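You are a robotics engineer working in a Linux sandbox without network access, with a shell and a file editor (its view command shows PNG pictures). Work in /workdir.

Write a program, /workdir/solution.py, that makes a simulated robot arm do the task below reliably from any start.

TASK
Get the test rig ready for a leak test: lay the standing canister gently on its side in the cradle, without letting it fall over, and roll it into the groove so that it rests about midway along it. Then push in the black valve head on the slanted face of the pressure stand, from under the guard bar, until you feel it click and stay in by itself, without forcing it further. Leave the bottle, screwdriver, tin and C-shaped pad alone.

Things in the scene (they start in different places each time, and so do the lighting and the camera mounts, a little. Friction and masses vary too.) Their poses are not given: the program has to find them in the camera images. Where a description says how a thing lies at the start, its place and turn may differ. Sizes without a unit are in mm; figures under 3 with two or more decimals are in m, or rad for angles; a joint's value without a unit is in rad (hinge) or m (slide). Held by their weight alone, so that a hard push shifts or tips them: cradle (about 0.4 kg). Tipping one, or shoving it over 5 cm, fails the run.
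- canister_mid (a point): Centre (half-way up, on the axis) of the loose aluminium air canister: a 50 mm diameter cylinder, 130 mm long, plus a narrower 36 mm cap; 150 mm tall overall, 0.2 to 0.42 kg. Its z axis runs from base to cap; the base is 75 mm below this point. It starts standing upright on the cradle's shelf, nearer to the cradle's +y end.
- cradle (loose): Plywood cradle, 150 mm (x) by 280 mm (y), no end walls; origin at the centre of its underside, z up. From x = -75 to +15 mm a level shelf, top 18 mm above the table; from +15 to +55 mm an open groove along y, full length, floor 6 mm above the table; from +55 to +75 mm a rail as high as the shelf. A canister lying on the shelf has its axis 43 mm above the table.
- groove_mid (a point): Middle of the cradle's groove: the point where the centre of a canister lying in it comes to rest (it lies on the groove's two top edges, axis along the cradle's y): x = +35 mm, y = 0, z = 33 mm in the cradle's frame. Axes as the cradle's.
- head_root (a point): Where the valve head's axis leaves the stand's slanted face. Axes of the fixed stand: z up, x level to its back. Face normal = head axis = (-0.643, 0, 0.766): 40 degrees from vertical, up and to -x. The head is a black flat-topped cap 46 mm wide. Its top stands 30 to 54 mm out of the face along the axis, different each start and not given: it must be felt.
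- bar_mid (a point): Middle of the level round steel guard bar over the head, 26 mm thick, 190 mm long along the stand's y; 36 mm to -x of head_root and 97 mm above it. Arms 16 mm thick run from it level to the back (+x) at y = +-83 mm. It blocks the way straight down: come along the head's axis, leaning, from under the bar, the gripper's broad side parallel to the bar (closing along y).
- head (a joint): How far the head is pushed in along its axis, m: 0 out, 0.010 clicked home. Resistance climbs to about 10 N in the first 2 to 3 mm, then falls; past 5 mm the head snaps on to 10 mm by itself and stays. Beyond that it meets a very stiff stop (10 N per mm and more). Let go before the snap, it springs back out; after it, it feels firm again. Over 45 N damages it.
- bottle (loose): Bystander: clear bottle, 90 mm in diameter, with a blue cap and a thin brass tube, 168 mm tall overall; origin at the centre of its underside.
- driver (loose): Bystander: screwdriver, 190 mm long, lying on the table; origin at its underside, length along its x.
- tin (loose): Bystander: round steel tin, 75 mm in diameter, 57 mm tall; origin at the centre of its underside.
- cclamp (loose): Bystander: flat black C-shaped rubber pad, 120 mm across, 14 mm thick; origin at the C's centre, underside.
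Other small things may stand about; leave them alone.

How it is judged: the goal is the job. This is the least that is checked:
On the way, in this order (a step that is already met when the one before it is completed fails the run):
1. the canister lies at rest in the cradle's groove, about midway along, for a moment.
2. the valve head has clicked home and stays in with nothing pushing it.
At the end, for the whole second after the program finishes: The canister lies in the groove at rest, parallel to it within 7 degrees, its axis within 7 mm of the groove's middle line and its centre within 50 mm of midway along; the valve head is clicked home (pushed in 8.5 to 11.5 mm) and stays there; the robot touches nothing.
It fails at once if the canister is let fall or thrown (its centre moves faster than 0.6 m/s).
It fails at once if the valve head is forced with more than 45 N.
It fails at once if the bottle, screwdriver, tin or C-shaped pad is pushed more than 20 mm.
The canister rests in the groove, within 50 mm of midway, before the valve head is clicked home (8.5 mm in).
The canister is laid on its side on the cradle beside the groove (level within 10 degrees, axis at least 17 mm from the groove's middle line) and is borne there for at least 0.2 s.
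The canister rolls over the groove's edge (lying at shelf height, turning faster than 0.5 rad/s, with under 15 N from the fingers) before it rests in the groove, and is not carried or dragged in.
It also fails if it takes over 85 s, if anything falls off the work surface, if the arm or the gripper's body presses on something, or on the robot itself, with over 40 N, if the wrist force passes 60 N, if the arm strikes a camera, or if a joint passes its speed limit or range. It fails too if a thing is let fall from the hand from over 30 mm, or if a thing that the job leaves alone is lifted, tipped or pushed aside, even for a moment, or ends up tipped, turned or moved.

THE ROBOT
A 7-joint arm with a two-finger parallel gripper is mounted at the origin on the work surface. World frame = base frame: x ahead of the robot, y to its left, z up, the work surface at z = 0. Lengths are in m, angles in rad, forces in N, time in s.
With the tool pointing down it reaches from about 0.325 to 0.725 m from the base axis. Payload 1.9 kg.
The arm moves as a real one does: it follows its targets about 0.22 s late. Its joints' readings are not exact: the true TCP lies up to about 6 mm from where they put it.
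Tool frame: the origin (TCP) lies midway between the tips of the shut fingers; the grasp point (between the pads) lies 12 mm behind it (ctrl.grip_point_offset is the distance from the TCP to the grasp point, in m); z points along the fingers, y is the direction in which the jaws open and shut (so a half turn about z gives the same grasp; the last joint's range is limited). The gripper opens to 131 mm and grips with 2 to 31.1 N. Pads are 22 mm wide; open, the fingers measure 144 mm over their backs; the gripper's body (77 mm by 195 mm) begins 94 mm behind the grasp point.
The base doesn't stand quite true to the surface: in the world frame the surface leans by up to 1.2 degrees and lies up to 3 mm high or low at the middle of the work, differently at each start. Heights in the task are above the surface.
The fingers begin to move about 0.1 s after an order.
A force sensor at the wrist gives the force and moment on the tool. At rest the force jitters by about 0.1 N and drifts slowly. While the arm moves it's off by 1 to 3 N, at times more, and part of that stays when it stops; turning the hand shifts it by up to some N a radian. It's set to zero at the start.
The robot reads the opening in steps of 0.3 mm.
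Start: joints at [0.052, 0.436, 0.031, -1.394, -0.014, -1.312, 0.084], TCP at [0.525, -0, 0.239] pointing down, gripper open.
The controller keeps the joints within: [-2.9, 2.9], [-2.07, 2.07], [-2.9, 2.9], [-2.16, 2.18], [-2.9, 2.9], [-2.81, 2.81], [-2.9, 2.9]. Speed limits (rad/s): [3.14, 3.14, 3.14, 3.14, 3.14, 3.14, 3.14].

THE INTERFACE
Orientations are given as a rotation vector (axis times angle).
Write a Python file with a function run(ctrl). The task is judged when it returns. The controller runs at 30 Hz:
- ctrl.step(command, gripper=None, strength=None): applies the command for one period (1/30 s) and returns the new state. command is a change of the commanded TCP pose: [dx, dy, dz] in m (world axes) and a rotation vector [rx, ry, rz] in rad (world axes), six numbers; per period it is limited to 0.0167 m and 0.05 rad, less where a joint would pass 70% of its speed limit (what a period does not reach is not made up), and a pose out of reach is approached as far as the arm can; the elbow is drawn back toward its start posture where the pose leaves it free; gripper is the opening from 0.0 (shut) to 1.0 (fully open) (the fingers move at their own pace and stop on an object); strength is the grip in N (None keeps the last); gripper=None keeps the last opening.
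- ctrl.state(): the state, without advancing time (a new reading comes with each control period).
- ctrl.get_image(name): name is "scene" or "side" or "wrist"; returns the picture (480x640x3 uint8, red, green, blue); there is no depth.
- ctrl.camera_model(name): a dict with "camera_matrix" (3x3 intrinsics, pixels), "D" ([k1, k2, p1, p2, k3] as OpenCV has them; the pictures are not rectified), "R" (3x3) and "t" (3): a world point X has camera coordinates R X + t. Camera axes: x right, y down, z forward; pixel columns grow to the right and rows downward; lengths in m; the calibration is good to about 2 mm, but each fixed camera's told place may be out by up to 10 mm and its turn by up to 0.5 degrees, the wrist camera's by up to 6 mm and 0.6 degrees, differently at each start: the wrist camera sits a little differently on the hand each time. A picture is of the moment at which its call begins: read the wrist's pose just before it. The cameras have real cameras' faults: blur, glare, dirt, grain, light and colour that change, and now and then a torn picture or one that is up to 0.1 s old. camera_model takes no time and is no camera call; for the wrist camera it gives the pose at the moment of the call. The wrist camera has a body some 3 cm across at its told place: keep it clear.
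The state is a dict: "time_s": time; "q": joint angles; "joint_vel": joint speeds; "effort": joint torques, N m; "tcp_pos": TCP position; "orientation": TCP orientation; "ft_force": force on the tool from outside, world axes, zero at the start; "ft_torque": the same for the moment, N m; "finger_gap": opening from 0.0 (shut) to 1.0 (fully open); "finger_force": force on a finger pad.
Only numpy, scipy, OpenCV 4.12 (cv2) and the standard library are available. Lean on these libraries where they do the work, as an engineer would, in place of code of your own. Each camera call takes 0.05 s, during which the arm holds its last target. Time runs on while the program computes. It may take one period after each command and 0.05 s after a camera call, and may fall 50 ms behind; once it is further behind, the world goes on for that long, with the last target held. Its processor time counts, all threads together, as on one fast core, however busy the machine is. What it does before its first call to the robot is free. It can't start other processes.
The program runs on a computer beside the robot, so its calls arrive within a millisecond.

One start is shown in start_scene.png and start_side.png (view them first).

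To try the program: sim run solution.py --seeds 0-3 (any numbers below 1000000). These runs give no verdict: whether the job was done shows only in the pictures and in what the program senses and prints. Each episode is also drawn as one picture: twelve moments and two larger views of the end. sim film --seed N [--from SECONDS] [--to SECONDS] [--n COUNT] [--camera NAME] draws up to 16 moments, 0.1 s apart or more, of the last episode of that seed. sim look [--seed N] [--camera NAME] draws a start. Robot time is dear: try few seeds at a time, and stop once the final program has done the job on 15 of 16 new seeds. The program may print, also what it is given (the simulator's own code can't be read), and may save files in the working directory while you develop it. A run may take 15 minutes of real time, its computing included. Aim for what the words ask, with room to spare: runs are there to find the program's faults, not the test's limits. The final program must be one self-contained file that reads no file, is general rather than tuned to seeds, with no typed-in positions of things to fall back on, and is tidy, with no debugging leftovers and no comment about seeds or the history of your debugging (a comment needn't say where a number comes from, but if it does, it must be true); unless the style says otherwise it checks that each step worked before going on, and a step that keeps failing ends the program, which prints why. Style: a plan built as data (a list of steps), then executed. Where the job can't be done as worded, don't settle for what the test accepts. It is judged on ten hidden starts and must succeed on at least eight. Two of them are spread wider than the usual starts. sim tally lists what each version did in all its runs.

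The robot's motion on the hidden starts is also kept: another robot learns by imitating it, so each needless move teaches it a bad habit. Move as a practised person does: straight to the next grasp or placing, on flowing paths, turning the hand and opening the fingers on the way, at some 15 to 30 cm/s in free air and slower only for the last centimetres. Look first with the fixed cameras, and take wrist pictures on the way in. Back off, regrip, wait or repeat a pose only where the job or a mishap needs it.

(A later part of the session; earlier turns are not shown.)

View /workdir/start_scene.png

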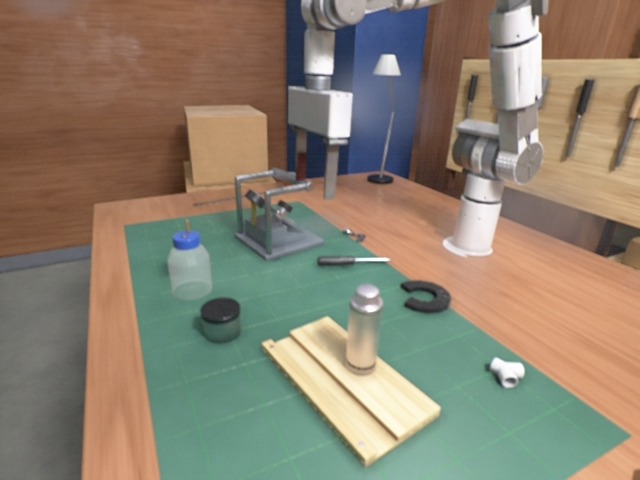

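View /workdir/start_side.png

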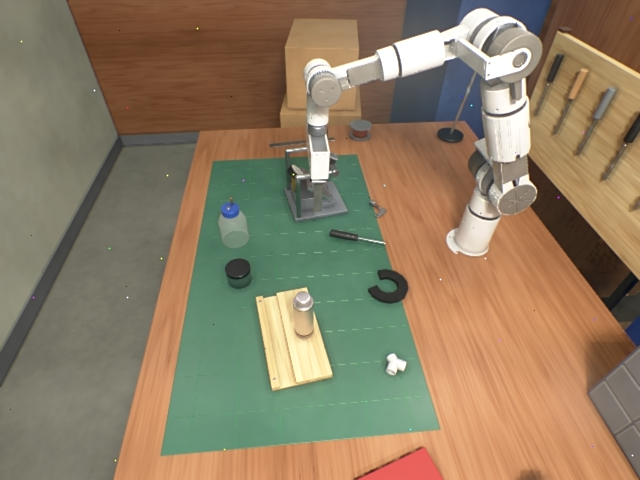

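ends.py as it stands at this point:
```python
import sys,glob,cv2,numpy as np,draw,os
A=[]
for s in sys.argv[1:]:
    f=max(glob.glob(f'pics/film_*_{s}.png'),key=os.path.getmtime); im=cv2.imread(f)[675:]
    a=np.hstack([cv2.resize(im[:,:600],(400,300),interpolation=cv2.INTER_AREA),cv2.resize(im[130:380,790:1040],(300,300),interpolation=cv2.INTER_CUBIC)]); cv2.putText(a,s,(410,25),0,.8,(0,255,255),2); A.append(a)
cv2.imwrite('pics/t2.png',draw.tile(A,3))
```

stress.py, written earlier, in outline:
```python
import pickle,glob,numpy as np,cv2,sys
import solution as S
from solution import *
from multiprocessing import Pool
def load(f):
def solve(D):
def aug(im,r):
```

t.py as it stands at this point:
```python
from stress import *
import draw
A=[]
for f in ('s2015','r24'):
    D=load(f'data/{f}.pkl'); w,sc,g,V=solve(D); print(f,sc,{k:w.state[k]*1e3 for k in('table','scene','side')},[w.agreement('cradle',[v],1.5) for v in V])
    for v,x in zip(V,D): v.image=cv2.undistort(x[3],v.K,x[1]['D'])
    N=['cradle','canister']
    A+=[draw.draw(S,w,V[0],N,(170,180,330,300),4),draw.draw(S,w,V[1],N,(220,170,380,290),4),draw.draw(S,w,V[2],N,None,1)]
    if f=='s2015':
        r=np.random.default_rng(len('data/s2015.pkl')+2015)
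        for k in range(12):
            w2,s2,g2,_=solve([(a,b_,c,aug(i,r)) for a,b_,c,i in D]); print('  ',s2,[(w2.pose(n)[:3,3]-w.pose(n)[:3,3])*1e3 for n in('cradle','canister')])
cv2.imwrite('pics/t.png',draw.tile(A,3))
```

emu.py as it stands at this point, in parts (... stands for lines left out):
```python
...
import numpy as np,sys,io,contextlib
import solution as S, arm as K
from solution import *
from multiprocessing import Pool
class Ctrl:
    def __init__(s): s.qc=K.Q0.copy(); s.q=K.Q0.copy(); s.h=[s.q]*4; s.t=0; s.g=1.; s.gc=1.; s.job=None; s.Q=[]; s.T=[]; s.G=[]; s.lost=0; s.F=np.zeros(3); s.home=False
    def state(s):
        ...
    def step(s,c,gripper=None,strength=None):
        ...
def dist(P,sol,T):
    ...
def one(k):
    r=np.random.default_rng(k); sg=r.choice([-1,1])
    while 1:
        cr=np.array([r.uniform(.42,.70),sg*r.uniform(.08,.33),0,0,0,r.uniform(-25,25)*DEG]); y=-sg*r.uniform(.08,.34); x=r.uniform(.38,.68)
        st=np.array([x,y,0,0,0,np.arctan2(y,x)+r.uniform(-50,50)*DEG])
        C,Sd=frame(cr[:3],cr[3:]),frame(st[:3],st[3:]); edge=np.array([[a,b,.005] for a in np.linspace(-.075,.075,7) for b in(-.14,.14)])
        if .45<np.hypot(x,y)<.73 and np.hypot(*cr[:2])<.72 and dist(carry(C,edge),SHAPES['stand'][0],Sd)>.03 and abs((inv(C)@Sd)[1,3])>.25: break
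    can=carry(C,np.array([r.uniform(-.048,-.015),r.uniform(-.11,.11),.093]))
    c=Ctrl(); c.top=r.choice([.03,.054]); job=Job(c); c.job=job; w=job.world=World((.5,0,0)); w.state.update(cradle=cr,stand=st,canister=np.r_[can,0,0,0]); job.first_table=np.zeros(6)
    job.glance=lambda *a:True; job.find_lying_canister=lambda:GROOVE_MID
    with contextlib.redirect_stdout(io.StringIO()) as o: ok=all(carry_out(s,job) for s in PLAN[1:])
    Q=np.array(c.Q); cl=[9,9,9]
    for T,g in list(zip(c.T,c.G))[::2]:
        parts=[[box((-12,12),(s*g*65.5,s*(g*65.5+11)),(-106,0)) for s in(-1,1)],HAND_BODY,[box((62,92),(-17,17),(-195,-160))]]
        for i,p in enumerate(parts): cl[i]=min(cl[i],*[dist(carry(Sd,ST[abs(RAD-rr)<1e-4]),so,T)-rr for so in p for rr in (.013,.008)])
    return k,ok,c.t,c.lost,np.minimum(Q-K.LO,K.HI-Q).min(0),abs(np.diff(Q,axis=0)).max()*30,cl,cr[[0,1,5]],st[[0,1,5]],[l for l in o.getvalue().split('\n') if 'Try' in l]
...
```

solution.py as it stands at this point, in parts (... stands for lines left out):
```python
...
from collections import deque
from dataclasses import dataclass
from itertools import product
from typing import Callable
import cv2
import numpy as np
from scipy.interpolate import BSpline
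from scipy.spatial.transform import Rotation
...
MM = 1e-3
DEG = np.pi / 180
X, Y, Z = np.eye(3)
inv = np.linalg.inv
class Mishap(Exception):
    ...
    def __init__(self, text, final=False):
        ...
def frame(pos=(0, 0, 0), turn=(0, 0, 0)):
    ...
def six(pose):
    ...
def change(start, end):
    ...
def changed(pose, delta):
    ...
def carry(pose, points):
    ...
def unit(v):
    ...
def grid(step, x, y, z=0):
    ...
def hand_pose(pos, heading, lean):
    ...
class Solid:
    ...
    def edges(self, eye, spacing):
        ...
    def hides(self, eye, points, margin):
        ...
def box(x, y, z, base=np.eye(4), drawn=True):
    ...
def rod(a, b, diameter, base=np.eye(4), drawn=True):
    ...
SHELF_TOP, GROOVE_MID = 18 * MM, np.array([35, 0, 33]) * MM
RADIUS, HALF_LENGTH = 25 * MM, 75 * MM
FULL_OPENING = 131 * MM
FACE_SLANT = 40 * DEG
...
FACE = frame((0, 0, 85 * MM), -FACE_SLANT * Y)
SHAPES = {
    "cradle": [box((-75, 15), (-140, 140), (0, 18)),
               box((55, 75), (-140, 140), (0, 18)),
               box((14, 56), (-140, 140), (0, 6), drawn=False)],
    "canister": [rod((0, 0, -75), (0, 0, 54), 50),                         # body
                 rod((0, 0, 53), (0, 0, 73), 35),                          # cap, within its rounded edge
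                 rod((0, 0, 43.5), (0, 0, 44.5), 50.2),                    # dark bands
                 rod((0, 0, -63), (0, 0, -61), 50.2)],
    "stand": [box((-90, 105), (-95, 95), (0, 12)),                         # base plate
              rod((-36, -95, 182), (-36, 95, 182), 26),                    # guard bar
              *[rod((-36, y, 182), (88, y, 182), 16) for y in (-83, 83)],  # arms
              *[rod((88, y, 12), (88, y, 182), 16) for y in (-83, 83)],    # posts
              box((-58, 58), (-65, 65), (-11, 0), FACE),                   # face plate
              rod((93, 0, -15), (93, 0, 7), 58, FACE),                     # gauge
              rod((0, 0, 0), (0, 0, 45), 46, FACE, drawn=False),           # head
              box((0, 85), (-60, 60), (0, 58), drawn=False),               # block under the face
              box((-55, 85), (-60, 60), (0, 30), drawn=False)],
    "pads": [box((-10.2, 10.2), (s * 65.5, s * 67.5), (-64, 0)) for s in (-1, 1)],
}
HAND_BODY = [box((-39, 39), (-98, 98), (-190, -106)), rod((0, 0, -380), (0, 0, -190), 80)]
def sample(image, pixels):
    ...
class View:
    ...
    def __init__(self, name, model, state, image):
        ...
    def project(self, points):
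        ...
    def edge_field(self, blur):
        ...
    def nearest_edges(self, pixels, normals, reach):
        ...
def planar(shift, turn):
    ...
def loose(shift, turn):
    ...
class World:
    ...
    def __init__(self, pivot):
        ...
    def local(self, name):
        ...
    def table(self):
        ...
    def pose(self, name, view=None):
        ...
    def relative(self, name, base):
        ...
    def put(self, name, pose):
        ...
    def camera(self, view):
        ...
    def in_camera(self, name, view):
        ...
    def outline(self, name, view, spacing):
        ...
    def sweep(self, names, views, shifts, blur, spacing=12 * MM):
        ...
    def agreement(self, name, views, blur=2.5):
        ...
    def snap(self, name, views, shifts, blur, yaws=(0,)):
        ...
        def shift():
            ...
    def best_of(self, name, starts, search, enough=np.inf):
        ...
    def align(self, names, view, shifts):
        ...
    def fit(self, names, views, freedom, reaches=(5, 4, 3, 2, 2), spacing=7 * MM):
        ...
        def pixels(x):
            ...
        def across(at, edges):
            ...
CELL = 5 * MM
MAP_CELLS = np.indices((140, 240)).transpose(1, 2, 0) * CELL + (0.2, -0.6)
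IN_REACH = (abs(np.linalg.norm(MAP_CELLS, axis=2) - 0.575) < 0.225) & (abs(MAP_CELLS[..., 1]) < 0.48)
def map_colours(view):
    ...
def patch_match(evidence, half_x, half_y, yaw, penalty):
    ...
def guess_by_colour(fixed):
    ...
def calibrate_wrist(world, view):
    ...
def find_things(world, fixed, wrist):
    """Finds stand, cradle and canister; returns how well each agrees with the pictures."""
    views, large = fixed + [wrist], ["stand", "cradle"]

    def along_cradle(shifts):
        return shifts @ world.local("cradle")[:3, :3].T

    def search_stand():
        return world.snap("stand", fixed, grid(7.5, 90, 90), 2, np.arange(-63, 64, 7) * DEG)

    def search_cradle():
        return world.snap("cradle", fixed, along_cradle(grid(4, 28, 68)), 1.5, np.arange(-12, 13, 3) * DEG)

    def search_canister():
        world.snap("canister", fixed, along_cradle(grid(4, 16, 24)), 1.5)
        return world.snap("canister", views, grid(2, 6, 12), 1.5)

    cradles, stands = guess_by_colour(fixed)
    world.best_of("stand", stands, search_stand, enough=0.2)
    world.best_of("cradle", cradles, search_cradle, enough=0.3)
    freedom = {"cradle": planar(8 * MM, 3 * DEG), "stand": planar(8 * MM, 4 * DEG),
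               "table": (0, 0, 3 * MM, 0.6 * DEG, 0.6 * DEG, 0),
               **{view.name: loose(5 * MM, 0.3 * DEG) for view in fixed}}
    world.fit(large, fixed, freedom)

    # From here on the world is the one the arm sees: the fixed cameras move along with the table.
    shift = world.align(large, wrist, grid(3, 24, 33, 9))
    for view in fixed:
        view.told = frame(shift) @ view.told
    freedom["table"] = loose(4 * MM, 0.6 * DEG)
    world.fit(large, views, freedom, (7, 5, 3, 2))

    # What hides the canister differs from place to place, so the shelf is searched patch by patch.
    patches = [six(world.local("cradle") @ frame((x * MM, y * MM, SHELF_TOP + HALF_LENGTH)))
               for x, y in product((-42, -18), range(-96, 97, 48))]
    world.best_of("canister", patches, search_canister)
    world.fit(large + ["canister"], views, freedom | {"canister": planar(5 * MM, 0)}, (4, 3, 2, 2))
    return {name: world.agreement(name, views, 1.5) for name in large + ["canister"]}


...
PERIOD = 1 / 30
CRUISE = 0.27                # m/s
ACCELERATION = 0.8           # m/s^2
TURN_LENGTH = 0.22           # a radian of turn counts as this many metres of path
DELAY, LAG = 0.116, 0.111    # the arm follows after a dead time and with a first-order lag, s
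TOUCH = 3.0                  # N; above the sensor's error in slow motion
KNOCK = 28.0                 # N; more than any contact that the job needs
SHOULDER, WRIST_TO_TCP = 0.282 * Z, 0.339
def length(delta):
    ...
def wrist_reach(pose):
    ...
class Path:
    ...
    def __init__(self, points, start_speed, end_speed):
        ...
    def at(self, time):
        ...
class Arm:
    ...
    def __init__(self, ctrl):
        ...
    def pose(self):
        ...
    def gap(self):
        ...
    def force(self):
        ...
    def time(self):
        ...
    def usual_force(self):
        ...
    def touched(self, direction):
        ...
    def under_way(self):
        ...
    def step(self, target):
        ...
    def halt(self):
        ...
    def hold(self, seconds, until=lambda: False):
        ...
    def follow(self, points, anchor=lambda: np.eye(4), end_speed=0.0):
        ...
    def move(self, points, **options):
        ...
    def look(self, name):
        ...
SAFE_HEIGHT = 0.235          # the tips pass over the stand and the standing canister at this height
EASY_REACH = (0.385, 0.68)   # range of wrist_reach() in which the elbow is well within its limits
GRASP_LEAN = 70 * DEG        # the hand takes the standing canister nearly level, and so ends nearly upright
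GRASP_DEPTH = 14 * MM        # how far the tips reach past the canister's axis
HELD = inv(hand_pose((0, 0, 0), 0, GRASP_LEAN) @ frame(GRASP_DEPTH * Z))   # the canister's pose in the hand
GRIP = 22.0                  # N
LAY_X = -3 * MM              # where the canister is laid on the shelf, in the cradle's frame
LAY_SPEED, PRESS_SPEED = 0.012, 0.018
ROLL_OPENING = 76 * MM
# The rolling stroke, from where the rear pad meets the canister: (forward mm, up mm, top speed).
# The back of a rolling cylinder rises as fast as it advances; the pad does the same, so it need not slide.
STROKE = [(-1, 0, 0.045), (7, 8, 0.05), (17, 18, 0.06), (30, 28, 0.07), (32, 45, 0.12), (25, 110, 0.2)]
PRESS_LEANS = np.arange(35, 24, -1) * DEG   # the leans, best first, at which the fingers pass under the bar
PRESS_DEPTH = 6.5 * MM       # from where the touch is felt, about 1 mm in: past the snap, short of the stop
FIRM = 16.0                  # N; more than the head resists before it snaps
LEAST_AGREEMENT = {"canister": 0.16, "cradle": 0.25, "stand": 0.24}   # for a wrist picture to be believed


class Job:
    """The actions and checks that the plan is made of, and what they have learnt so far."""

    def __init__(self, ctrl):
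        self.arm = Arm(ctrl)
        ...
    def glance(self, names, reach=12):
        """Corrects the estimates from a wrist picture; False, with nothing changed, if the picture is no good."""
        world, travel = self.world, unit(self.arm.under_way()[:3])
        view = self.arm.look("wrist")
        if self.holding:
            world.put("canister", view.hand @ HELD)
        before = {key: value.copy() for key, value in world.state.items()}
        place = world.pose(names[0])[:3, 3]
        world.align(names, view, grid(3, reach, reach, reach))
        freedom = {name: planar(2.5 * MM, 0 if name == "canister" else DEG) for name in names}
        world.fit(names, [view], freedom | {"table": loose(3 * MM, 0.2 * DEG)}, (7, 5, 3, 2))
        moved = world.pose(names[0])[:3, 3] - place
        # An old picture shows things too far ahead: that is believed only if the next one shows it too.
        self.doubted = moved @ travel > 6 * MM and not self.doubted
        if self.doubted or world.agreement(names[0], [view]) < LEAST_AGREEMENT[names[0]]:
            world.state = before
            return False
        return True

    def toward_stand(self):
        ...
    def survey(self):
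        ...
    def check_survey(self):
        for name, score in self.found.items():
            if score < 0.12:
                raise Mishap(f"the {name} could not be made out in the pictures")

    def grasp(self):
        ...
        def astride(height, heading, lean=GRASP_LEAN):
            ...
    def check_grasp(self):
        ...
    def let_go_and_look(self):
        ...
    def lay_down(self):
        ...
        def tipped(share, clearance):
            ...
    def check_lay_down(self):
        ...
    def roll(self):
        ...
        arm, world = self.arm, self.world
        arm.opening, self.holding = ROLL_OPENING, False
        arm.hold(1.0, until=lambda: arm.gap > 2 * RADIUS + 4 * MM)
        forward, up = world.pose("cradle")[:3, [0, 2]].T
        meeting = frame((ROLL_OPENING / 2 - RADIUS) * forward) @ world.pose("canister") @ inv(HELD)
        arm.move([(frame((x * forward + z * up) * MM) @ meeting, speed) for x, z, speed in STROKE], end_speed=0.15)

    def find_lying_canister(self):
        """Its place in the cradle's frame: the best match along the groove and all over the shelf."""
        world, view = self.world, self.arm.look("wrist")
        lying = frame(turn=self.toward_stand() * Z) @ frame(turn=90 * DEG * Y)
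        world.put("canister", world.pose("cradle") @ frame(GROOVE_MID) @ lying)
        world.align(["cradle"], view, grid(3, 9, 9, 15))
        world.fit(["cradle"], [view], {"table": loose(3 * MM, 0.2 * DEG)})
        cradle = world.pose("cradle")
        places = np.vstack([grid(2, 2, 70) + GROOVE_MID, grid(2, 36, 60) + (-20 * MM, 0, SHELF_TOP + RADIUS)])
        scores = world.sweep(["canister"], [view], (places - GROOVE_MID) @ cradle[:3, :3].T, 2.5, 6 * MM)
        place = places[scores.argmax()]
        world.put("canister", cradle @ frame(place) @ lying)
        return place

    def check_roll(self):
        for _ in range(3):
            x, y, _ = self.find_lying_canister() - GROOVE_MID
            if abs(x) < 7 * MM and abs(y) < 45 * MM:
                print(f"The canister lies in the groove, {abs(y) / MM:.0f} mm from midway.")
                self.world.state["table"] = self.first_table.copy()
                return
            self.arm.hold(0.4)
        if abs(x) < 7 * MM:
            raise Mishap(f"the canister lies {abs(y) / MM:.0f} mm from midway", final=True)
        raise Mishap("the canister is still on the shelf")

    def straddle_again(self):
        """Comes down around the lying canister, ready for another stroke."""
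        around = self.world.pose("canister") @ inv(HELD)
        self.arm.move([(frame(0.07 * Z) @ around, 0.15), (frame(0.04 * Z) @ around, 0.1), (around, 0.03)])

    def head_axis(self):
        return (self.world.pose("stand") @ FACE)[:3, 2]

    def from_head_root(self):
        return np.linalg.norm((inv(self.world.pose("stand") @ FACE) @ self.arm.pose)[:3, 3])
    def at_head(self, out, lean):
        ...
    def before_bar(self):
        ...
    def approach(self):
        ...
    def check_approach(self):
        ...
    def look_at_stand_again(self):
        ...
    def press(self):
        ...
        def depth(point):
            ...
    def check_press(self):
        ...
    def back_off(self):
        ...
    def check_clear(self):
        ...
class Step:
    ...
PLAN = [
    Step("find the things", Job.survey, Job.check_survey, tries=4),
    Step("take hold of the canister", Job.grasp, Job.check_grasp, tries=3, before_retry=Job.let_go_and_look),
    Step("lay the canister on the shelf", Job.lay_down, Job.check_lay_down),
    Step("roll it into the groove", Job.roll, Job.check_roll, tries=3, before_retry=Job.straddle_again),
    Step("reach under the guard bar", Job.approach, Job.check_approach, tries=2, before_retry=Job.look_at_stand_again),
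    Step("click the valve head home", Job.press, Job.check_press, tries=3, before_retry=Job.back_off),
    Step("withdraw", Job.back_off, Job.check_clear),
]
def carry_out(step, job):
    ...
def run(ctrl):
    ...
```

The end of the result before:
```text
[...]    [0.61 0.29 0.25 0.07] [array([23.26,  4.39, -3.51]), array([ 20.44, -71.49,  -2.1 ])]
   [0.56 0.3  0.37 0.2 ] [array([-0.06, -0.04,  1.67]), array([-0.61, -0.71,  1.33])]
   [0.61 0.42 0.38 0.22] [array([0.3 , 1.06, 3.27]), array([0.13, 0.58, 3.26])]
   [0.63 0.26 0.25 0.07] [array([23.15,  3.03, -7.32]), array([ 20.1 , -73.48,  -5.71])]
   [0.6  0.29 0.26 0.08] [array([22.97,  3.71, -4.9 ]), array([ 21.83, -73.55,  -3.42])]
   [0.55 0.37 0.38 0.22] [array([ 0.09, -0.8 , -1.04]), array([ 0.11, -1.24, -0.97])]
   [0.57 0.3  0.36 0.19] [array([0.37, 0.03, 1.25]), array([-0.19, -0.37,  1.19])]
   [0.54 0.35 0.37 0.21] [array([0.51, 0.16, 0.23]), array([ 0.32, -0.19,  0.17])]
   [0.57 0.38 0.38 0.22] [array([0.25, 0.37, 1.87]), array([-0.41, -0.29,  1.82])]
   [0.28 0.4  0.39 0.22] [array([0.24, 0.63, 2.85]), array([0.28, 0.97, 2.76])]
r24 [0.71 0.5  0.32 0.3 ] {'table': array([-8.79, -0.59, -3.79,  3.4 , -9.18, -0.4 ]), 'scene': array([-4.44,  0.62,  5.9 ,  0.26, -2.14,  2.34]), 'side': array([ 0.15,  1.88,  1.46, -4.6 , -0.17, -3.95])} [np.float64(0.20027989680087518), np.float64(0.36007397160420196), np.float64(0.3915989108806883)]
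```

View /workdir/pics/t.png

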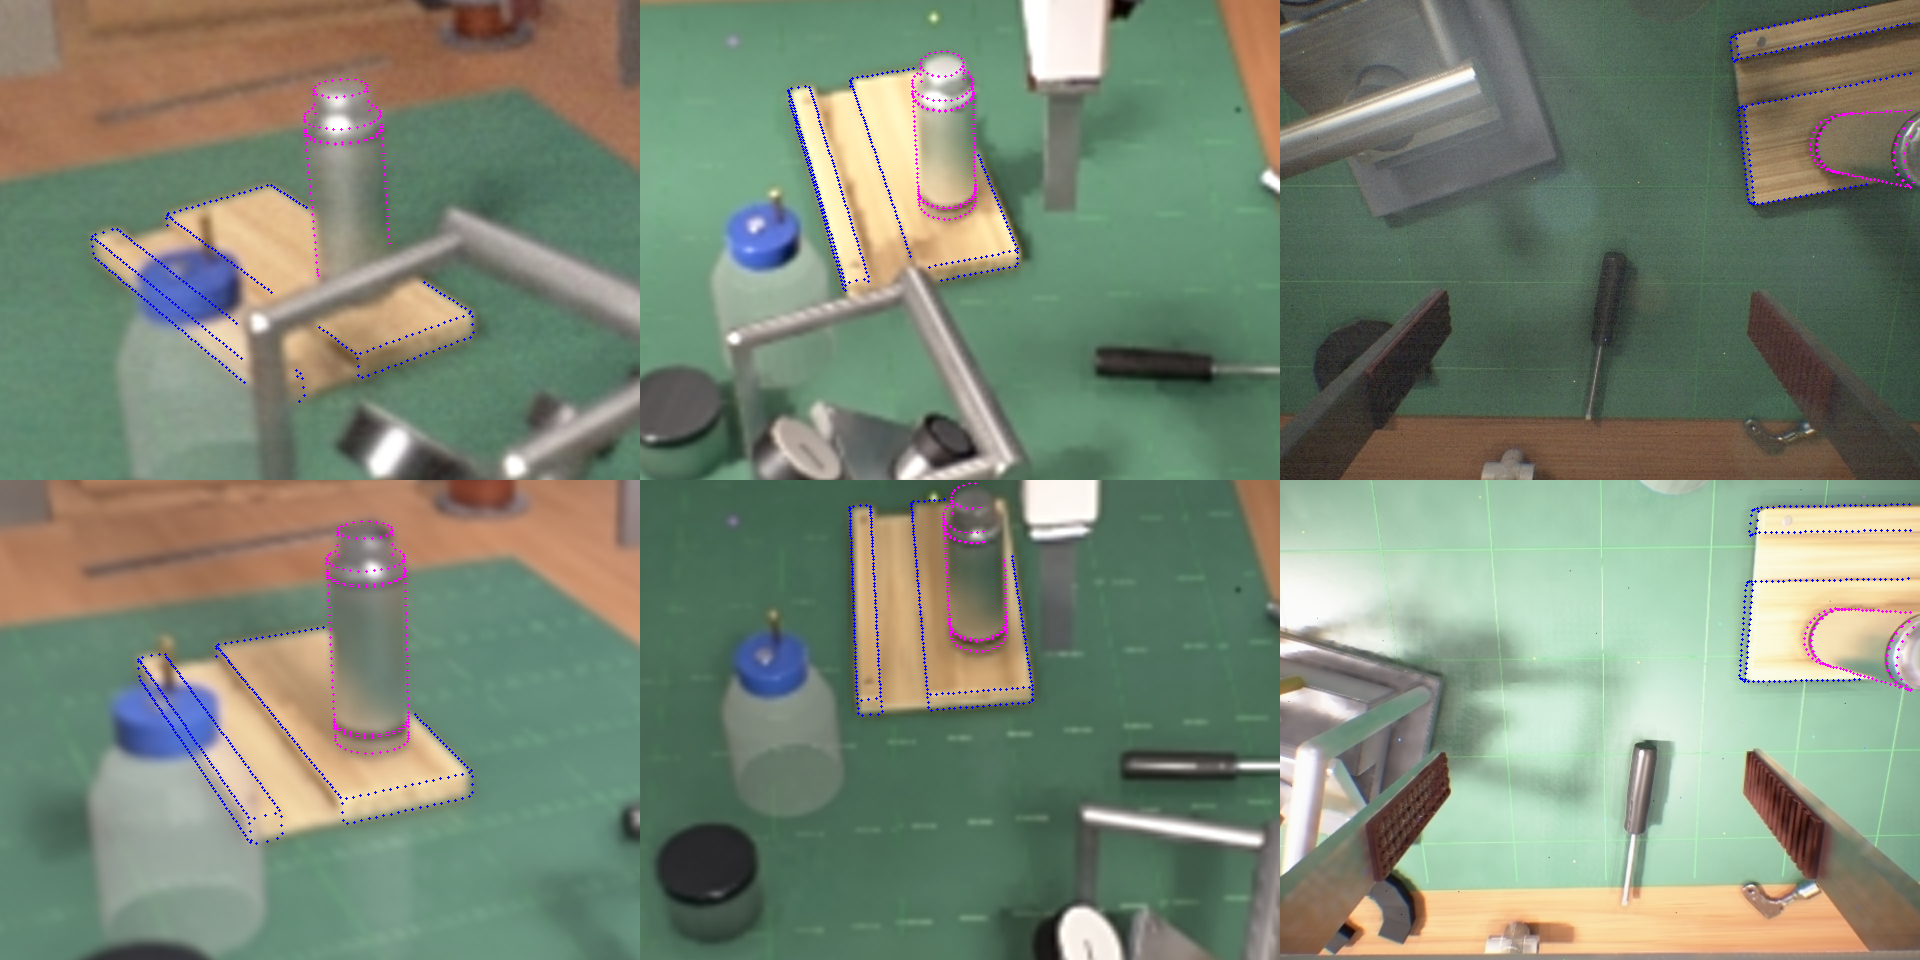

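```bash
cd /workdir; python3 - <<'E'
s=open('solution.py').read()
s=s.replace('''    world.fit(large, views, freedom, (7, 5, 3, 2))
''','''    world.fit(large, views, freedom, (7, 5, 3, 2))

    # The cradle's parallel edges are easily taken for one another until the cameras agree.
    world.snap("cradle", views, along_cradle(grid(3, 30, 30)), 1.5, np.arange(-4, 5, 2) * DEG)
    world.fit(large, views, freedom, (5, 3, 2))
''')
s=s.replace('''LEAST_AGREEMENT = {"canister": 0.16, "cradle": 0.25, "stand": 0.24}   # for a wrist picture to be believed
''','''# The least agreement for a thing to count as seen: in the first pictures, and in a later wrist picture.
LEAST_FIRST = {"finger pads": 0.2, "canister": 0.12, "cradle": 0.24, "stand": 0.18}
LEAST_CLOSE = {"canister": 0.16, "cradle": 0.25, "stand": 0.24}
''').replace("LEAST_AGREEMENT[names[0]]","LEAST_CLOSE[names[0]]").replace("if score < 0.12:","if score < LEAST_FIRST[name]:")
a=s.index("    def find_lying_canister(");b=s.index("    def straddle_again(")
s=s[:a]+'''    def find_lying_canister(self):
        """Its place in the cradle's frame, searching groove and shelf; None if the picture does not show both."""
        world, view = self.world, self.arm.look("wrist")
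        lying = frame(turn=self.toward_stand() * Z) @ frame(turn=90 * DEG * Y)
        world.put("canister", world.pose("cradle") @ frame(GROOVE_MID) @ lying)
        world.align(["cradle"], view, grid(3, 9, 9, 15))
        world.fit(["cradle"], [view], {"table": loose(3 * MM, 0.2 * DEG)})
        cradle = world.pose("cradle")
        places = np.vstack([grid(2, 2, 70) + GROOVE_MID, grid(2, 36, 60) + (-20 * MM, 0, SHELF_TOP + RADIUS)])
        scores = world.sweep(["canister"], [view], (places - GROOVE_MID) @ cradle[:3, :3].T, 2.5, 6 * MM)
        place = places[scores.argmax()]
        world.put("canister", cradle @ frame(place) @ lying)
        clear = scores.max() > LEAST_CLOSE["canister"] and world.agreement("cradle", [view]) > LEAST_CLOSE["cradle"]
        return place if clear else None

    def check_roll(self):
        for _ in range(3):
            place = self.find_lying_canister()
            in_groove = place is not None and abs(place[0] - GROOVE_MID[0]) < 7 * MM
            if in_groove and abs(place[1]) < 45 * MM:
                print(f"The canister lies in the groove, {abs(place[1]) / MM:.0f} mm from midway.")
                self.world.state["table"] = self.first_table.copy()
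                return
            self.arm.hold(0.4)
        if place is None:
            raise Mishap("the wrist camera does not show the canister lying along the cradle", final=True)
        if in_groove:
            raise Mishap(f"the canister lies {abs(place[1]) / MM:.0f} mm from midway", final=True)
        raise Mishap("the canister is still on the shelf")

'''+s[b:]
s=s.replace("clear = scores.max() > LEAST_CLOSE[\"canister\"] and","clear = scores.max() > LEAST_FIRST[\"canister\"] and")
open('solution.py','w').write(s)
E
awk 'length>120{print FNR}' solution.py; OMP_NUM_THREADS=1 python3 stress.py | grep -v "n_bad 0"; OMP_NUM_THREADS=1 python3 emu.py 8; sim run solution.py --seeds 2015 | grep -v "printed"; python3 ends.py 2015
```

View /workdir/pics/t2.png

```text
r23  [0.5  0.45 0.51 0.34] | err [10. 11.  9.] n_bad 1 minscore [0.45 0.25 0.44 0.25] guess [40. 14.]
s15  [0.61 0.42 0.52 0.33] | err [ 3. 12.  2.] n_bad 1 minscore [0.57 0.2  0.37 0.21] guess [11. 23.]
s2015 [0.63 0.44 0.41 0.25] | err [25.  6. 75.] n_bad 3 minscore [0.28 0.26 0.25 0.07] guess [25. 25.]
s9   [0.58 0.44 0.52 0.33] | err [ 27. 807.  34.] n_bad 1 minscore [0.53 0.03 0.32 0.16] guess [26. 57.]
seed 2015: ran (15.67 s, 1.04 s of it while the program computed)
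  peaks (forces smoothed over 0.04 s; joint_speed as a share of its limit): {'wrist_N': 7.85, 'joint_speed': 0.54}
    The canister lies in the groove, 6 mm from midway.
    The valve head gave way at 7.6 N and stays in.
    Done.
seed 2015 drawn, picture: /workdir/pics/film_56_2015.png
1 run
multiprocessing.pool.RemoteTraceback: 
"""
Traceback (most recent call last):
  File "/workdir/emu.py", line 46, in one
    with contextlib.redirect_stdout(io.StringIO()) as o: ok=all(carry_out(s,job) for s in PLAN[1:])
                                                            ~~~^^^^^^^^^^^^^^^^^^^^^^^^^^^^^^^^^^^^
  File "/workdir/emu.py", line 46, in <genexpr>
    with contextlib.redirect_stdout(io.StringIO()) as o: ok=all(carry_out(s,job) for s in PLAN[1:])
                                                                ~~~~~~~~~^^^^^^^
  File "/workdir/solution.py", line 909, in carry_out
    step.act(job)
    ~~~~~~~~^^^^^
  File "/workdir/solution.py", line 675, in grasp
    names, sure, seen = ["canister", "cradle"], self.found["canister"] > 0.22, False
                                                ~~~~~~~~~~^^^^^^^^^^^^
KeyError: 'canister'
"""

The above exception was the direct cause of the following exception:

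Traceback (most recent call last):
  File "/workdir/emu.py", line 54, in <module>
    R=Pool(4).map(one,range(int(sys.argv[1])))
KeyError: 'canister'
```

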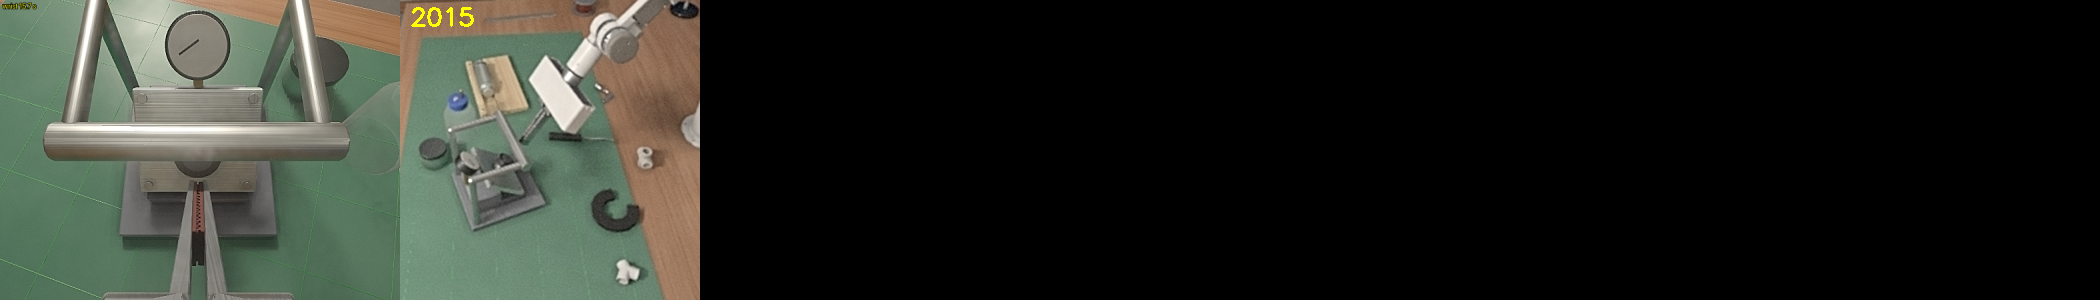

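```bash
cd /workdir; sed -i 's/job.glance=lambda/job.found={"canister":1}; job.glance=lambda/' emu.py; cat > t.py <<'E'
from stress import *
D=load('data/s2015.pkl'); r=np.random.default_rng(len('data/s2015.pkl')+2015)
DD=[[(a,b_,c,aug(i,r)) for a,b_,c,i in D] for k in range(12)]
def wrap(n):
    o=getattr(World,n)
    def f(s,*a,**k):
        r=o(s,*a,**k)
        if 'cradle' in s.state and 'canister' not in s.state and not(n=='snap' and a[0]=='stand'): print(' ',n,a[0],r,'cr',s.state['cradle'][[0,1,5]]*[1e3,1e3,57],'tab',s.state['table']*1e3,'scene',s.state['scene']*1e3,'side',s.state['side']*1e3)
        return r
    setattr(World,n,f)
for n in('fit','align','snap'): wrap(n)
for k in (0,2): print(k); print(solve(DD[k])[1])
E
OMP_NUM_THREADS=1 python3 t.py | cut -c1-270
```

```text
0
  snap cradle 0.2553588047569853 cr [ 649.41 -246.48   11.94] tab [0. 0. 0. 0. 0. 0.] scene [0. 0. 0. 0. 0. 0.] side [0. 0. 0. 0. 0. 0.]
  snap cradle 0.23833247739972083 cr [ 648.   -249.     11.94] tab [0. 0. 0. 0. 0. 0.] scene [0. 0. 0. 0. 0. 0.] side [0. 0. 0. 0. 0. 0.]
  snap cradle 0.12596677622316893 cr [ 593.92 -249.31   -5.97] tab [0. 0. 0. 0. 0. 0.] scene [0. 0. 0. 0. 0. 0.] side [0. 0. 0. 0. 0. 0.]
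  fit ['stand', 'cradle'] 0.622962437987243 cr [ 647.23 -252.53   11.66] tab [  0.     0.     0.08 -16.12   0.56   0.  ] scene [-2.46  3.01 -4.4  -4.94 -0.57 -1.17] side [ 2.28 -1.43  0.57  0.01  0.98 -0.4 ]
  align ['stand', 'cradle'] [-0.01 -0.01  0.  ] cr [ 647.23 -252.53   11.66] tab [-15.   -12.     0.08 -16.12   0.56   0.  ] scene [-2.46  3.01 -4.4  -4.94 -0.57 -1.17] side [ 2.28 -1.43  0.57  0.01  0.98 -0.4 ]
  fit ['stand', 'cradle'] 0.689594356261023 cr [ 645.33 -252.73   10.99] tab [-15.54 -12.18  -0.66 -20.26   8.38  -1.66] scene [ -2.54   2.63 -11.12  -8.09  -4.31  -1.8 ] side [ 0.73 -0.59  0.31 -0.35  3.4   2.89]
  snap cradle 0.36676006654503973 cr [ 645.33 -252.73   10.99] tab [-15.54 -12.18  -0.66 -20.26   8.38  -1.66] scene [ -2.54   2.63 -11.12  -8.09  -4.31  -1.8 ] side [ 0.73 -0.59  0.31 -0.35  3.4   2.89]
  fit ['stand', 'cradle'] 0.6969519343493552 cr [ 645.29 -252.87   10.94] tab [-15.6  -12.18  -0.89 -20.21  10.5   -1.69] scene [ -1.84   1.81 -14.05  -9.16  -4.94  -1.49] side [-0.34 -0.01  0.32 -0.32  4.49  4.06]
[0.58 0.39 0.39 0.2 ]
2
  snap cradle 0.22565251571369332 cr [ 652.49 -256.74   11.94] tab [0. 0. 0. 0. 0. 0.] scene [0. 0. 0. 0. 0. 0.] side [0. 0. 0. 0. 0. 0.]
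  snap cradle 0.21400024086030964 cr [ 649.   -243.     11.94] tab [0. 0. 0. 0. 0. 0.] scene [0. 0. 0. 0. 0. 0.] side [0. 0. 0. 0. 0. 0.]
  snap cradle 0.10028548849682876 cr [ 582.18 -246.81  -11.94] tab [0. 0. 0. 0. 0. 0.] scene [0. 0. 0. 0. 0. 0.] side [0. 0. 0. 0. 0. 0.]
  fit ['stand', 'cradle'] 0.5519662921348315 cr [ 654.79 -258.54   11.65] tab [  0.     0.    -0.85 -11.78   6.51   0.  ] scene [ 1.65 -0.97 -3.85 -2.61  3.29  0.7 ] side [-0.51 -0.59  0.74  0.65 -1.65 -0.87]
  align ['stand', 'cradle'] [ 0. -0. -0.] cr [ 654.79 -258.54   11.65] tab [  0.    -3.    -3.85 -11.78   6.51   0.  ] scene [ 1.65 -0.97 -3.85 -2.61  3.29  0.7 ] side [-0.51 -0.59  0.74  0.65 -1.65 -0.87]
  fit ['stand', 'cradle'] 0.5425029515938606 cr [ 653.48 -258.09   12.16] tab [ -0.19  -2.95  -5.55 -14.48   8.01  -0.32] scene [ 0.43 -0.3  -5.55 -4.44  4.78  2.06] side [ 0.07 -0.01  1.08  0.38 -1.27 -1.43]
  snap cradle 0.2362614870368251 cr [ 653.48 -258.09   12.16] tab [ -0.19  -2.95  -5.55 -14.48   8.01  -0.32] scene [ 0.43 -0.3  -5.55 -4.44  4.78  2.06] side [ 0.07 -0.01  1.08  0.38 -1.27 -1.43]
  fit ['stand', 'cradle'] 0.5408583186360965 cr [ 653.32 -258.42   12.05] tab [ -0.24  -3.04  -6.62 -15.22   8.73  -0.56] scene [-0.53  0.18 -5.91 -5.25  6.25  3.31] side [ 0.2   0.61  1.28  0.34 -1.11 -1.61]
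[0.61 0.29 0.25 0.07]
```

```bash
cd /workdir; python3 - <<'E'
s=open('solution.py').read()
a=s.index("    # The cradle's parallel edges");b=s.index("    # What hides the canister")
open('solution.py','w').write(s[:a]+s[b:])
E
OMP_NUM_THREADS=1 python3 emu.py 8; for r in 3000-3003 3004-3007; do sim run solution.py --seeds $r | grep -v "printed\|drawn"; done; python3 ends.py $(seq 3000 3007)
```

View /workdir/pics/t2.png

```text
1.0 [1.58 0.56 2.07 0.   2.02 1.07 0.49] [ 6.94 10.76 67.9 ] [13.29 35.83 90.39]
seed 3000: ran (15.68 s, 0.88 s of it while the program computed)
  peaks (forces smoothed over 0.04 s; joint_speed as a share of its limit): {'wrist_N': 8.12, 'joint_speed': 0.57}
    The canister lies in the groove, 4 mm from midway.
    The valve head gave way at 8.7 N and stays in.
    Done.
seed 3001: ran (17.33 s, 0.87 s of it while the program computed)
  peaks (forces smoothed over 0.04 s; joint_speed as a share of its limit): {'wrist_N': 8.5, 'joint_speed': 0.46}
    The canister lies in the groove, 10 mm from midway.
    The valve head gave way at 8.6 N and stays in.
    Done.
seed 3002: ran (15.77 s, 0.77 s of it while the program computed)
  peaks (forces smoothed over 0.04 s; joint_speed as a share of its limit): {'wrist_N': 8.21, 'joint_speed': 0.58}
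    The canister lies in the groove, 4 mm from midway.
    The valve head gave way at 7.8 N and stays in.
    Done.
seed 3003: ran (15.54 s, 0.88 s of it while the program computed)
  peaks (forces smoothed over 0.04 s; joint_speed as a share of its limit): {'wrist_N': 8.18, 'joint_speed': 0.53}
    The canister lies in the groove, 4 mm from midway.
    The valve head gave way at 7.6 N and stays in.
    Done.
4 run
seed 3004: ran (15.92 s, 0.75 s of it while the program computed)
  peaks (forces smoothed over 0.04 s; joint_speed as a share of its limit): {'wrist_N': 7.98, 'joint_speed': 0.48}
    The canister lies in the groove, 2 mm from midway.
    The valve head gave way at 7.9 N and stays in.
    Done.
seed 3005: ran (16.47 s, 0.78 s of it while the program computed)
  peaks (forces smoothed over 0.04 s; joint_speed as a share of its limit): {'wrist_N': 7.81, 'joint_speed': 0.55}
    The canister lies in the groove, 6 mm from midway.
    The valve head gave way at 8.9 N and stays in.
    Done.
seed 3006: ran (14.8 s, 0.83 s of it while the program computed)
  peaks (forces smoothed over 0.04 s; joint_speed as a share of its limit): {'wrist_N': 7.81, 'joint_speed': 0.59}
    The canister lies in the groove, 4 mm from midway.
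    The valve head gave way at 8.7 N and stays in.
    Done.
seed 3007: ran (16.24 s, 0.89 s of it while the program computed)
  peaks (forces smoothed over 0.04 s; joint_speed as a share of its limit): {'wrist_N': 8.13, 'joint_speed': 0.57}
    The canister lies in the groove, 4 mm from midway.
    The valve head gave way at 8.0 N and stays in.
    Done.
4 run
```

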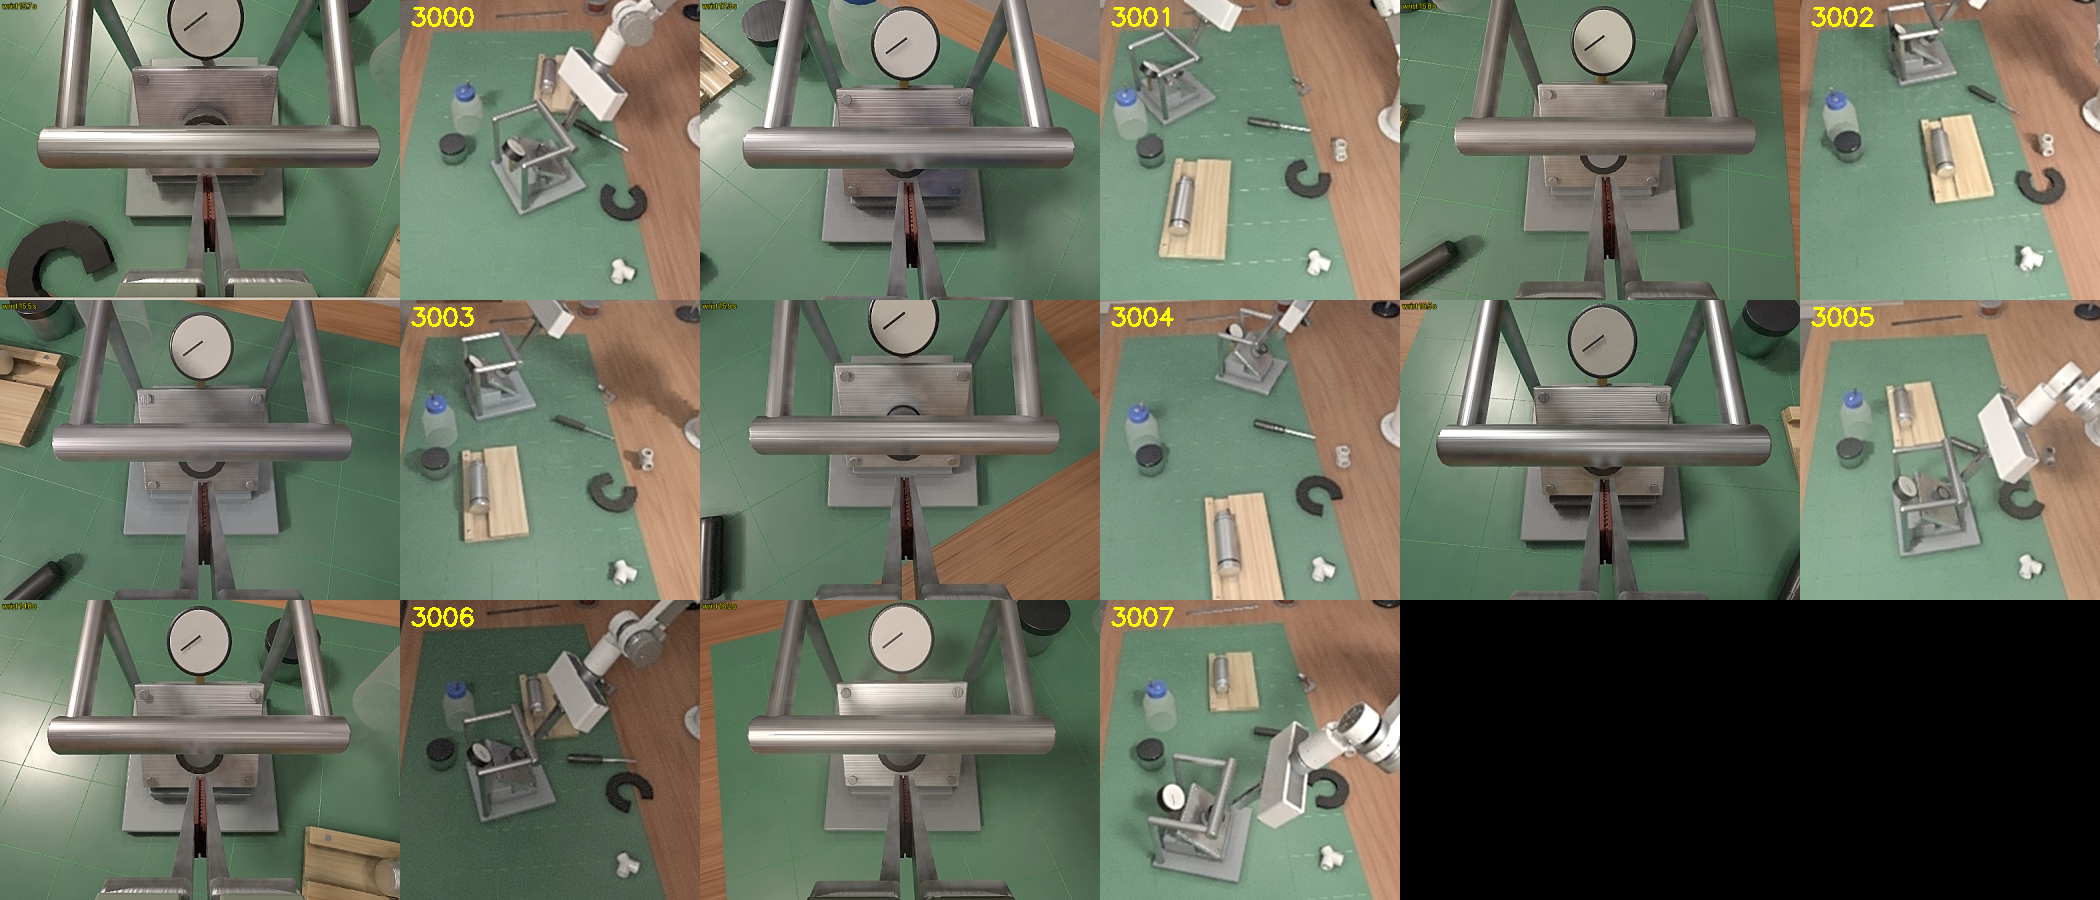

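```bash
cd /workdir; for r in 3008-3011 3012-3015; do sim run solution.py --seeds $r | grep -v "printed\|drawn"; done; python3 ends.py $(seq 3008 3015); sim tally | tail -30; grep -n "DEV\|seed\|open(" solution.py
```

View /workdir/pics/t2.png

```text
seed 3008: ran (16.65 s, 0.82 s of it while the program computed)
  peaks (forces smoothed over 0.04 s; joint_speed as a share of its limit): {'wrist_N': 8.06, 'joint_speed': 0.54}
    The canister lies in the groove, 12 mm from midway.
    The valve head gave way at 8.7 N and stays in.
    Done.
seed 3009: ran (15.95 s, 0.88 s of it while the program computed)
  peaks (forces smoothed over 0.04 s; joint_speed as a share of its limit): {'wrist_N': 7.86, 'joint_speed': 0.57}
    The canister lies in the groove, 4 mm from midway.
    The valve head gave way at 8.0 N and stays in.
    Done.
seed 3010: ran (14.97 s, 0.89 s of it while the program computed)
  peaks (forces smoothed over 0.04 s; joint_speed as a share of its limit): {'wrist_N': 8.0, 'joint_speed': 0.6}
    The canister lies in the groove, 4 mm from midway.
    The valve head gave way at 8.0 N and stays in.
    Done.
seed 3011: ran (16.31 s, 0.84 s of it while the program computed)
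  peaks (forces smoothed over 0.04 s; joint_speed as a share of its limit): {'wrist_N': 7.95, 'joint_speed': 0.51}
    The canister lies in the groove, 4 mm from midway.
    The valve head gave way at 8.1 N and stays in.
    Done.
4 run
seed 3012: ran (16.64 s, 0.91 s of it while the program computed)
  peaks (forces smoothed over 0.04 s; joint_speed as a share of its limit): {'wrist_N': 7.83, 'joint_speed': 0.52}
    The canister lies in the groove, 6 mm from midway.
    The valve head gave way at 8.6 N and stays in.
    Done.
seed 3013: ran (15.47 s, 0.87 s of it while the program computed)
  peaks (forces smoothed over 0.04 s; joint_speed as a share of its limit): {'wrist_N': 7.95, 'joint_speed': 0.58}
    The canister lies in the groove, 6 mm from midway.
    The valve head gave way at 8.8 N and stays in.
    Done.
seed 3014: ran (18.97 s, 1.72 s of it while the program computed)
  peaks (forces smoothed over 0.04 s; joint_speed as a share of its limit): {'wrist_N': 7.97, 'joint_speed': 0.53}
    Trying to take hold of the canister: the wrist camera did not show the canister where it was expected.
    The canister lies in the groove, 4 mm from midway.
    The valve head gave way at 8.0 N and stays in.
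    Done.
seed 3015: ran (15.12 s, 0.91 s of it while the program computed)
  peaks (forces smoothed over 0.04 s; joint_speed as a share of its limit): {'wrist_N': 7.93, 'joint_speed': 0.59}
    The canister lies in the groove, 0 mm from midway.
    The valve head gave way at 8.8 N and stays in.
    Done.
4 run
version 1, cap.py: 19 runs, on seeds 0-15,1006,2015; peak wrist force 0 N, highest fall 0 mm, largest shift of a thing to be left alone 0 mm
version 2, survey.py: 1 runs, on seeds 2; peak wrist force 0 N, highest fall 0 mm, largest shift of a thing to be left alone 0 mm
version 3, dev.py: 1 runs, on seeds 2; peak wrist force 8 N, highest fall 2 mm, largest shift of a thing to be left alone 0 mm
version 4, dev.py: 2 runs, on seeds 6,11; peak wrist force 8 N, highest fall 2 mm, largest shift of a thing to be left alone 0 mm
version 5, dev.py: 6 runs, on seeds 20-25; peak wrist force 8 N, highest fall 2 mm, largest shift of a thing to be left alone 0 mm
version 6, fault.py: 1 runs, on seeds 20; peak wrist force 27 N, highest fall 1 mm, largest shift of a thing to be left alone 0 mm
version 7, solution.py: 8 runs, on seeds 1000-1007; peak wrist force 40 N, highest fall 2 mm, largest shift of a thing to be left alone 0 mm
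version 8, fault.py: 1 runs, on seeds 1006; peak wrist force 20 N, highest fall 2 mm, largest shift of a thing to be left alone 0 mm
version 9, solution.py: 16 runs, on seeds 2000-2015; peak wrist force 8 N, highest fall 2 mm, largest shift of a thing to be left alone 0 mm
version 10, solution.py: 1 runs, on seeds 2015; peak wrist force 8 N, highest fall 2 mm, largest shift of a thing to be left alone 0 mm
version 11, solution.py as it stands: 16 runs, on seeds 3000-3015; peak wrist force 8 N, highest fall 2 mm, largest shift of a thing to be left alone 0 mm
```

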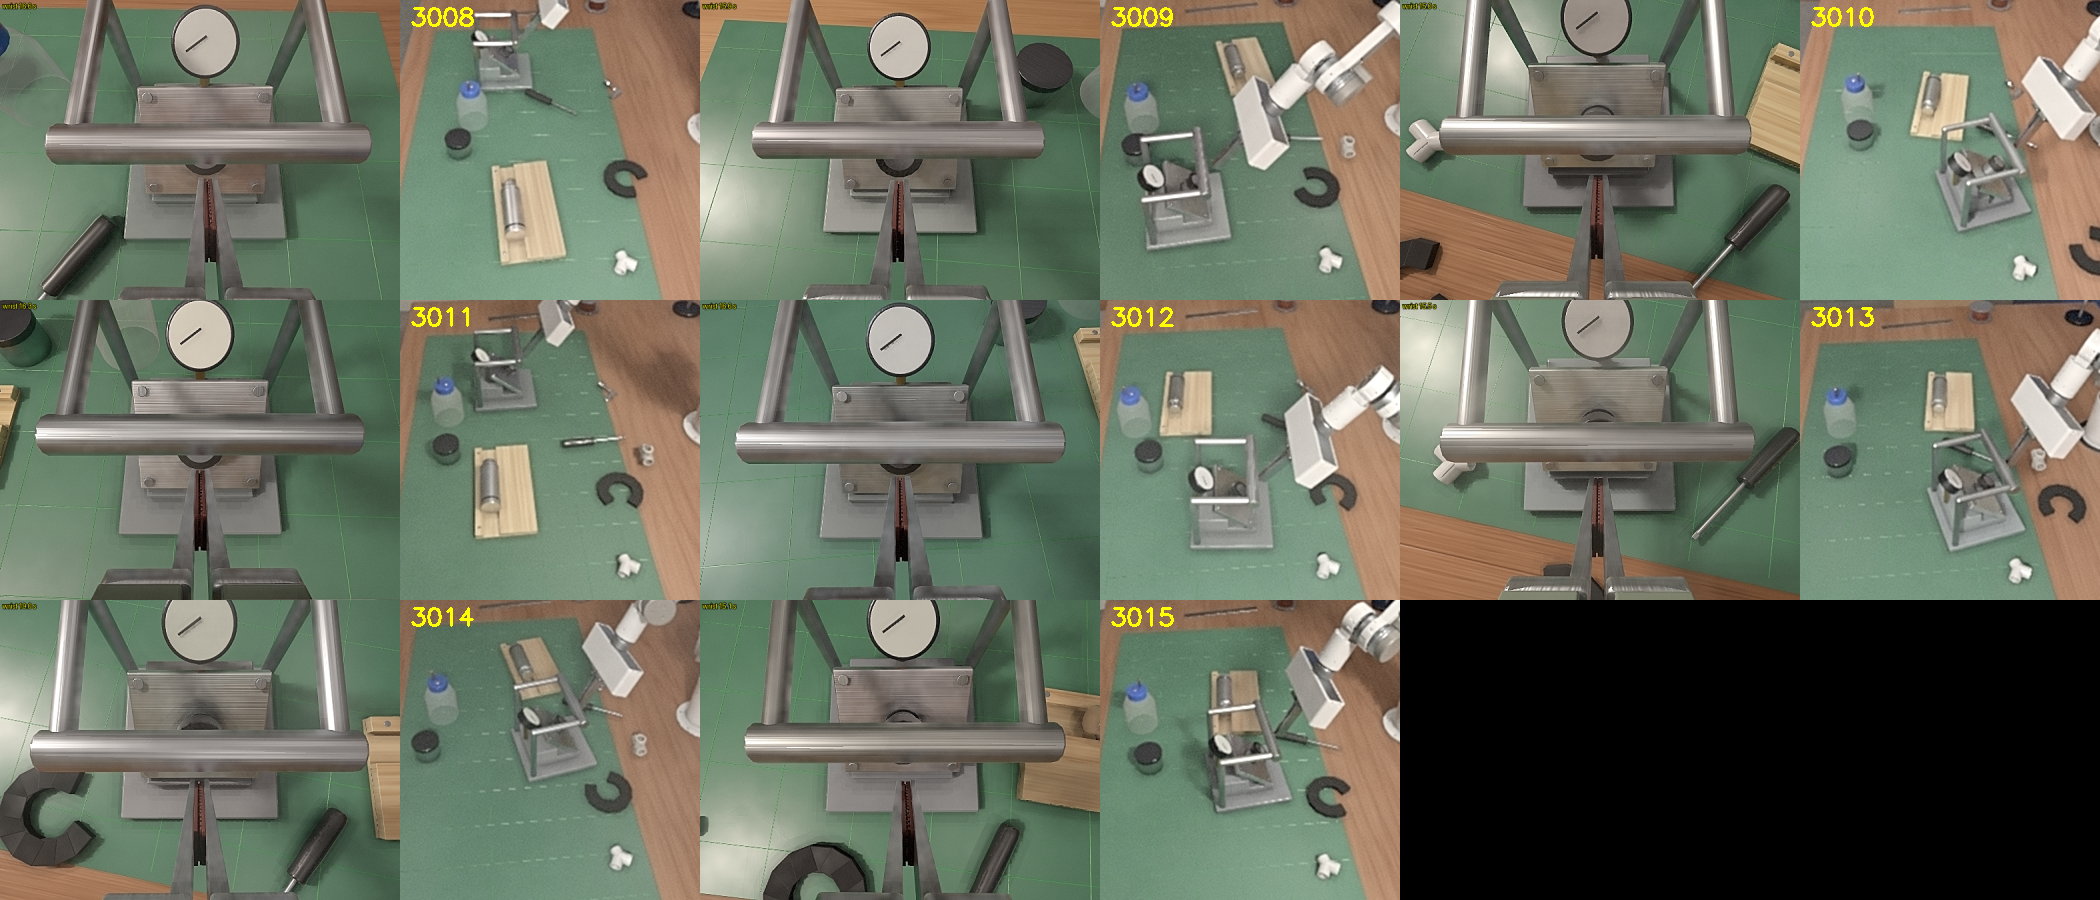

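```bash
cd /workdir && python3 -m py_compile solution.py && wc -l solution.py && sim tally
```

```text
921 solution.py
version 1, cap.py: 19 runs, on seeds 0-15,1006,2015; peak wrist force 0 N, highest fall 0 mm, largest shift of a thing to be left alone 0 mm
version 2, survey.py: 1 runs, on seeds 2; peak wrist force 0 N, highest fall 0 mm, largest shift of a thing to be left alone 0 mm
version 3, dev.py: 1 runs, on seeds 2; peak wrist force 8 N, highest fall 2 mm, largest shift of a thing to be left alone 0 mm
version 4, dev.py: 2 runs, on seeds 6,11; peak wrist force 8 N, highest fall 2 mm, largest shift of a thing to be left alone 0 mm
version 5, dev.py: 6 runs, on seeds 20-25; peak wrist force 8 N, highest fall 2 mm, largest shift of a thing to be left alone 0 mm
version 6, fault.py: 1 runs, on seeds 20; peak wrist force 27 N, highest fall 1 mm, largest shift of a thing to be left alone 0 mm
version 7, solution.py: 8 runs, on seeds 1000-1007; peak wrist force 40 N, highest fall 2 mm, largest shift of a thing to be left alone 0 mm
version 8, fault.py: 1 runs, on seeds 1006; peak wrist force 20 N, highest fall 2 mm, largest shift of a thing to be left alone 0 mm
version 9, solution.py: 16 runs, on seeds 2000-2015; peak wrist force 8 N, highest fall 2 mm, largest shift of a thing to be left alone 0 mm
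version 10, solution.py: 1 runs, on seeds 2015; peak wrist force 8 N, highest fall 2 mm, largest shift of a thing to be left alone 0 mm
version 11, solution.py as it stands: 16 runs, on seeds 3000-3015; peak wrist force 8 N, highest fall 2 mm, largest shift of a thing to be left alone 0 mm
```

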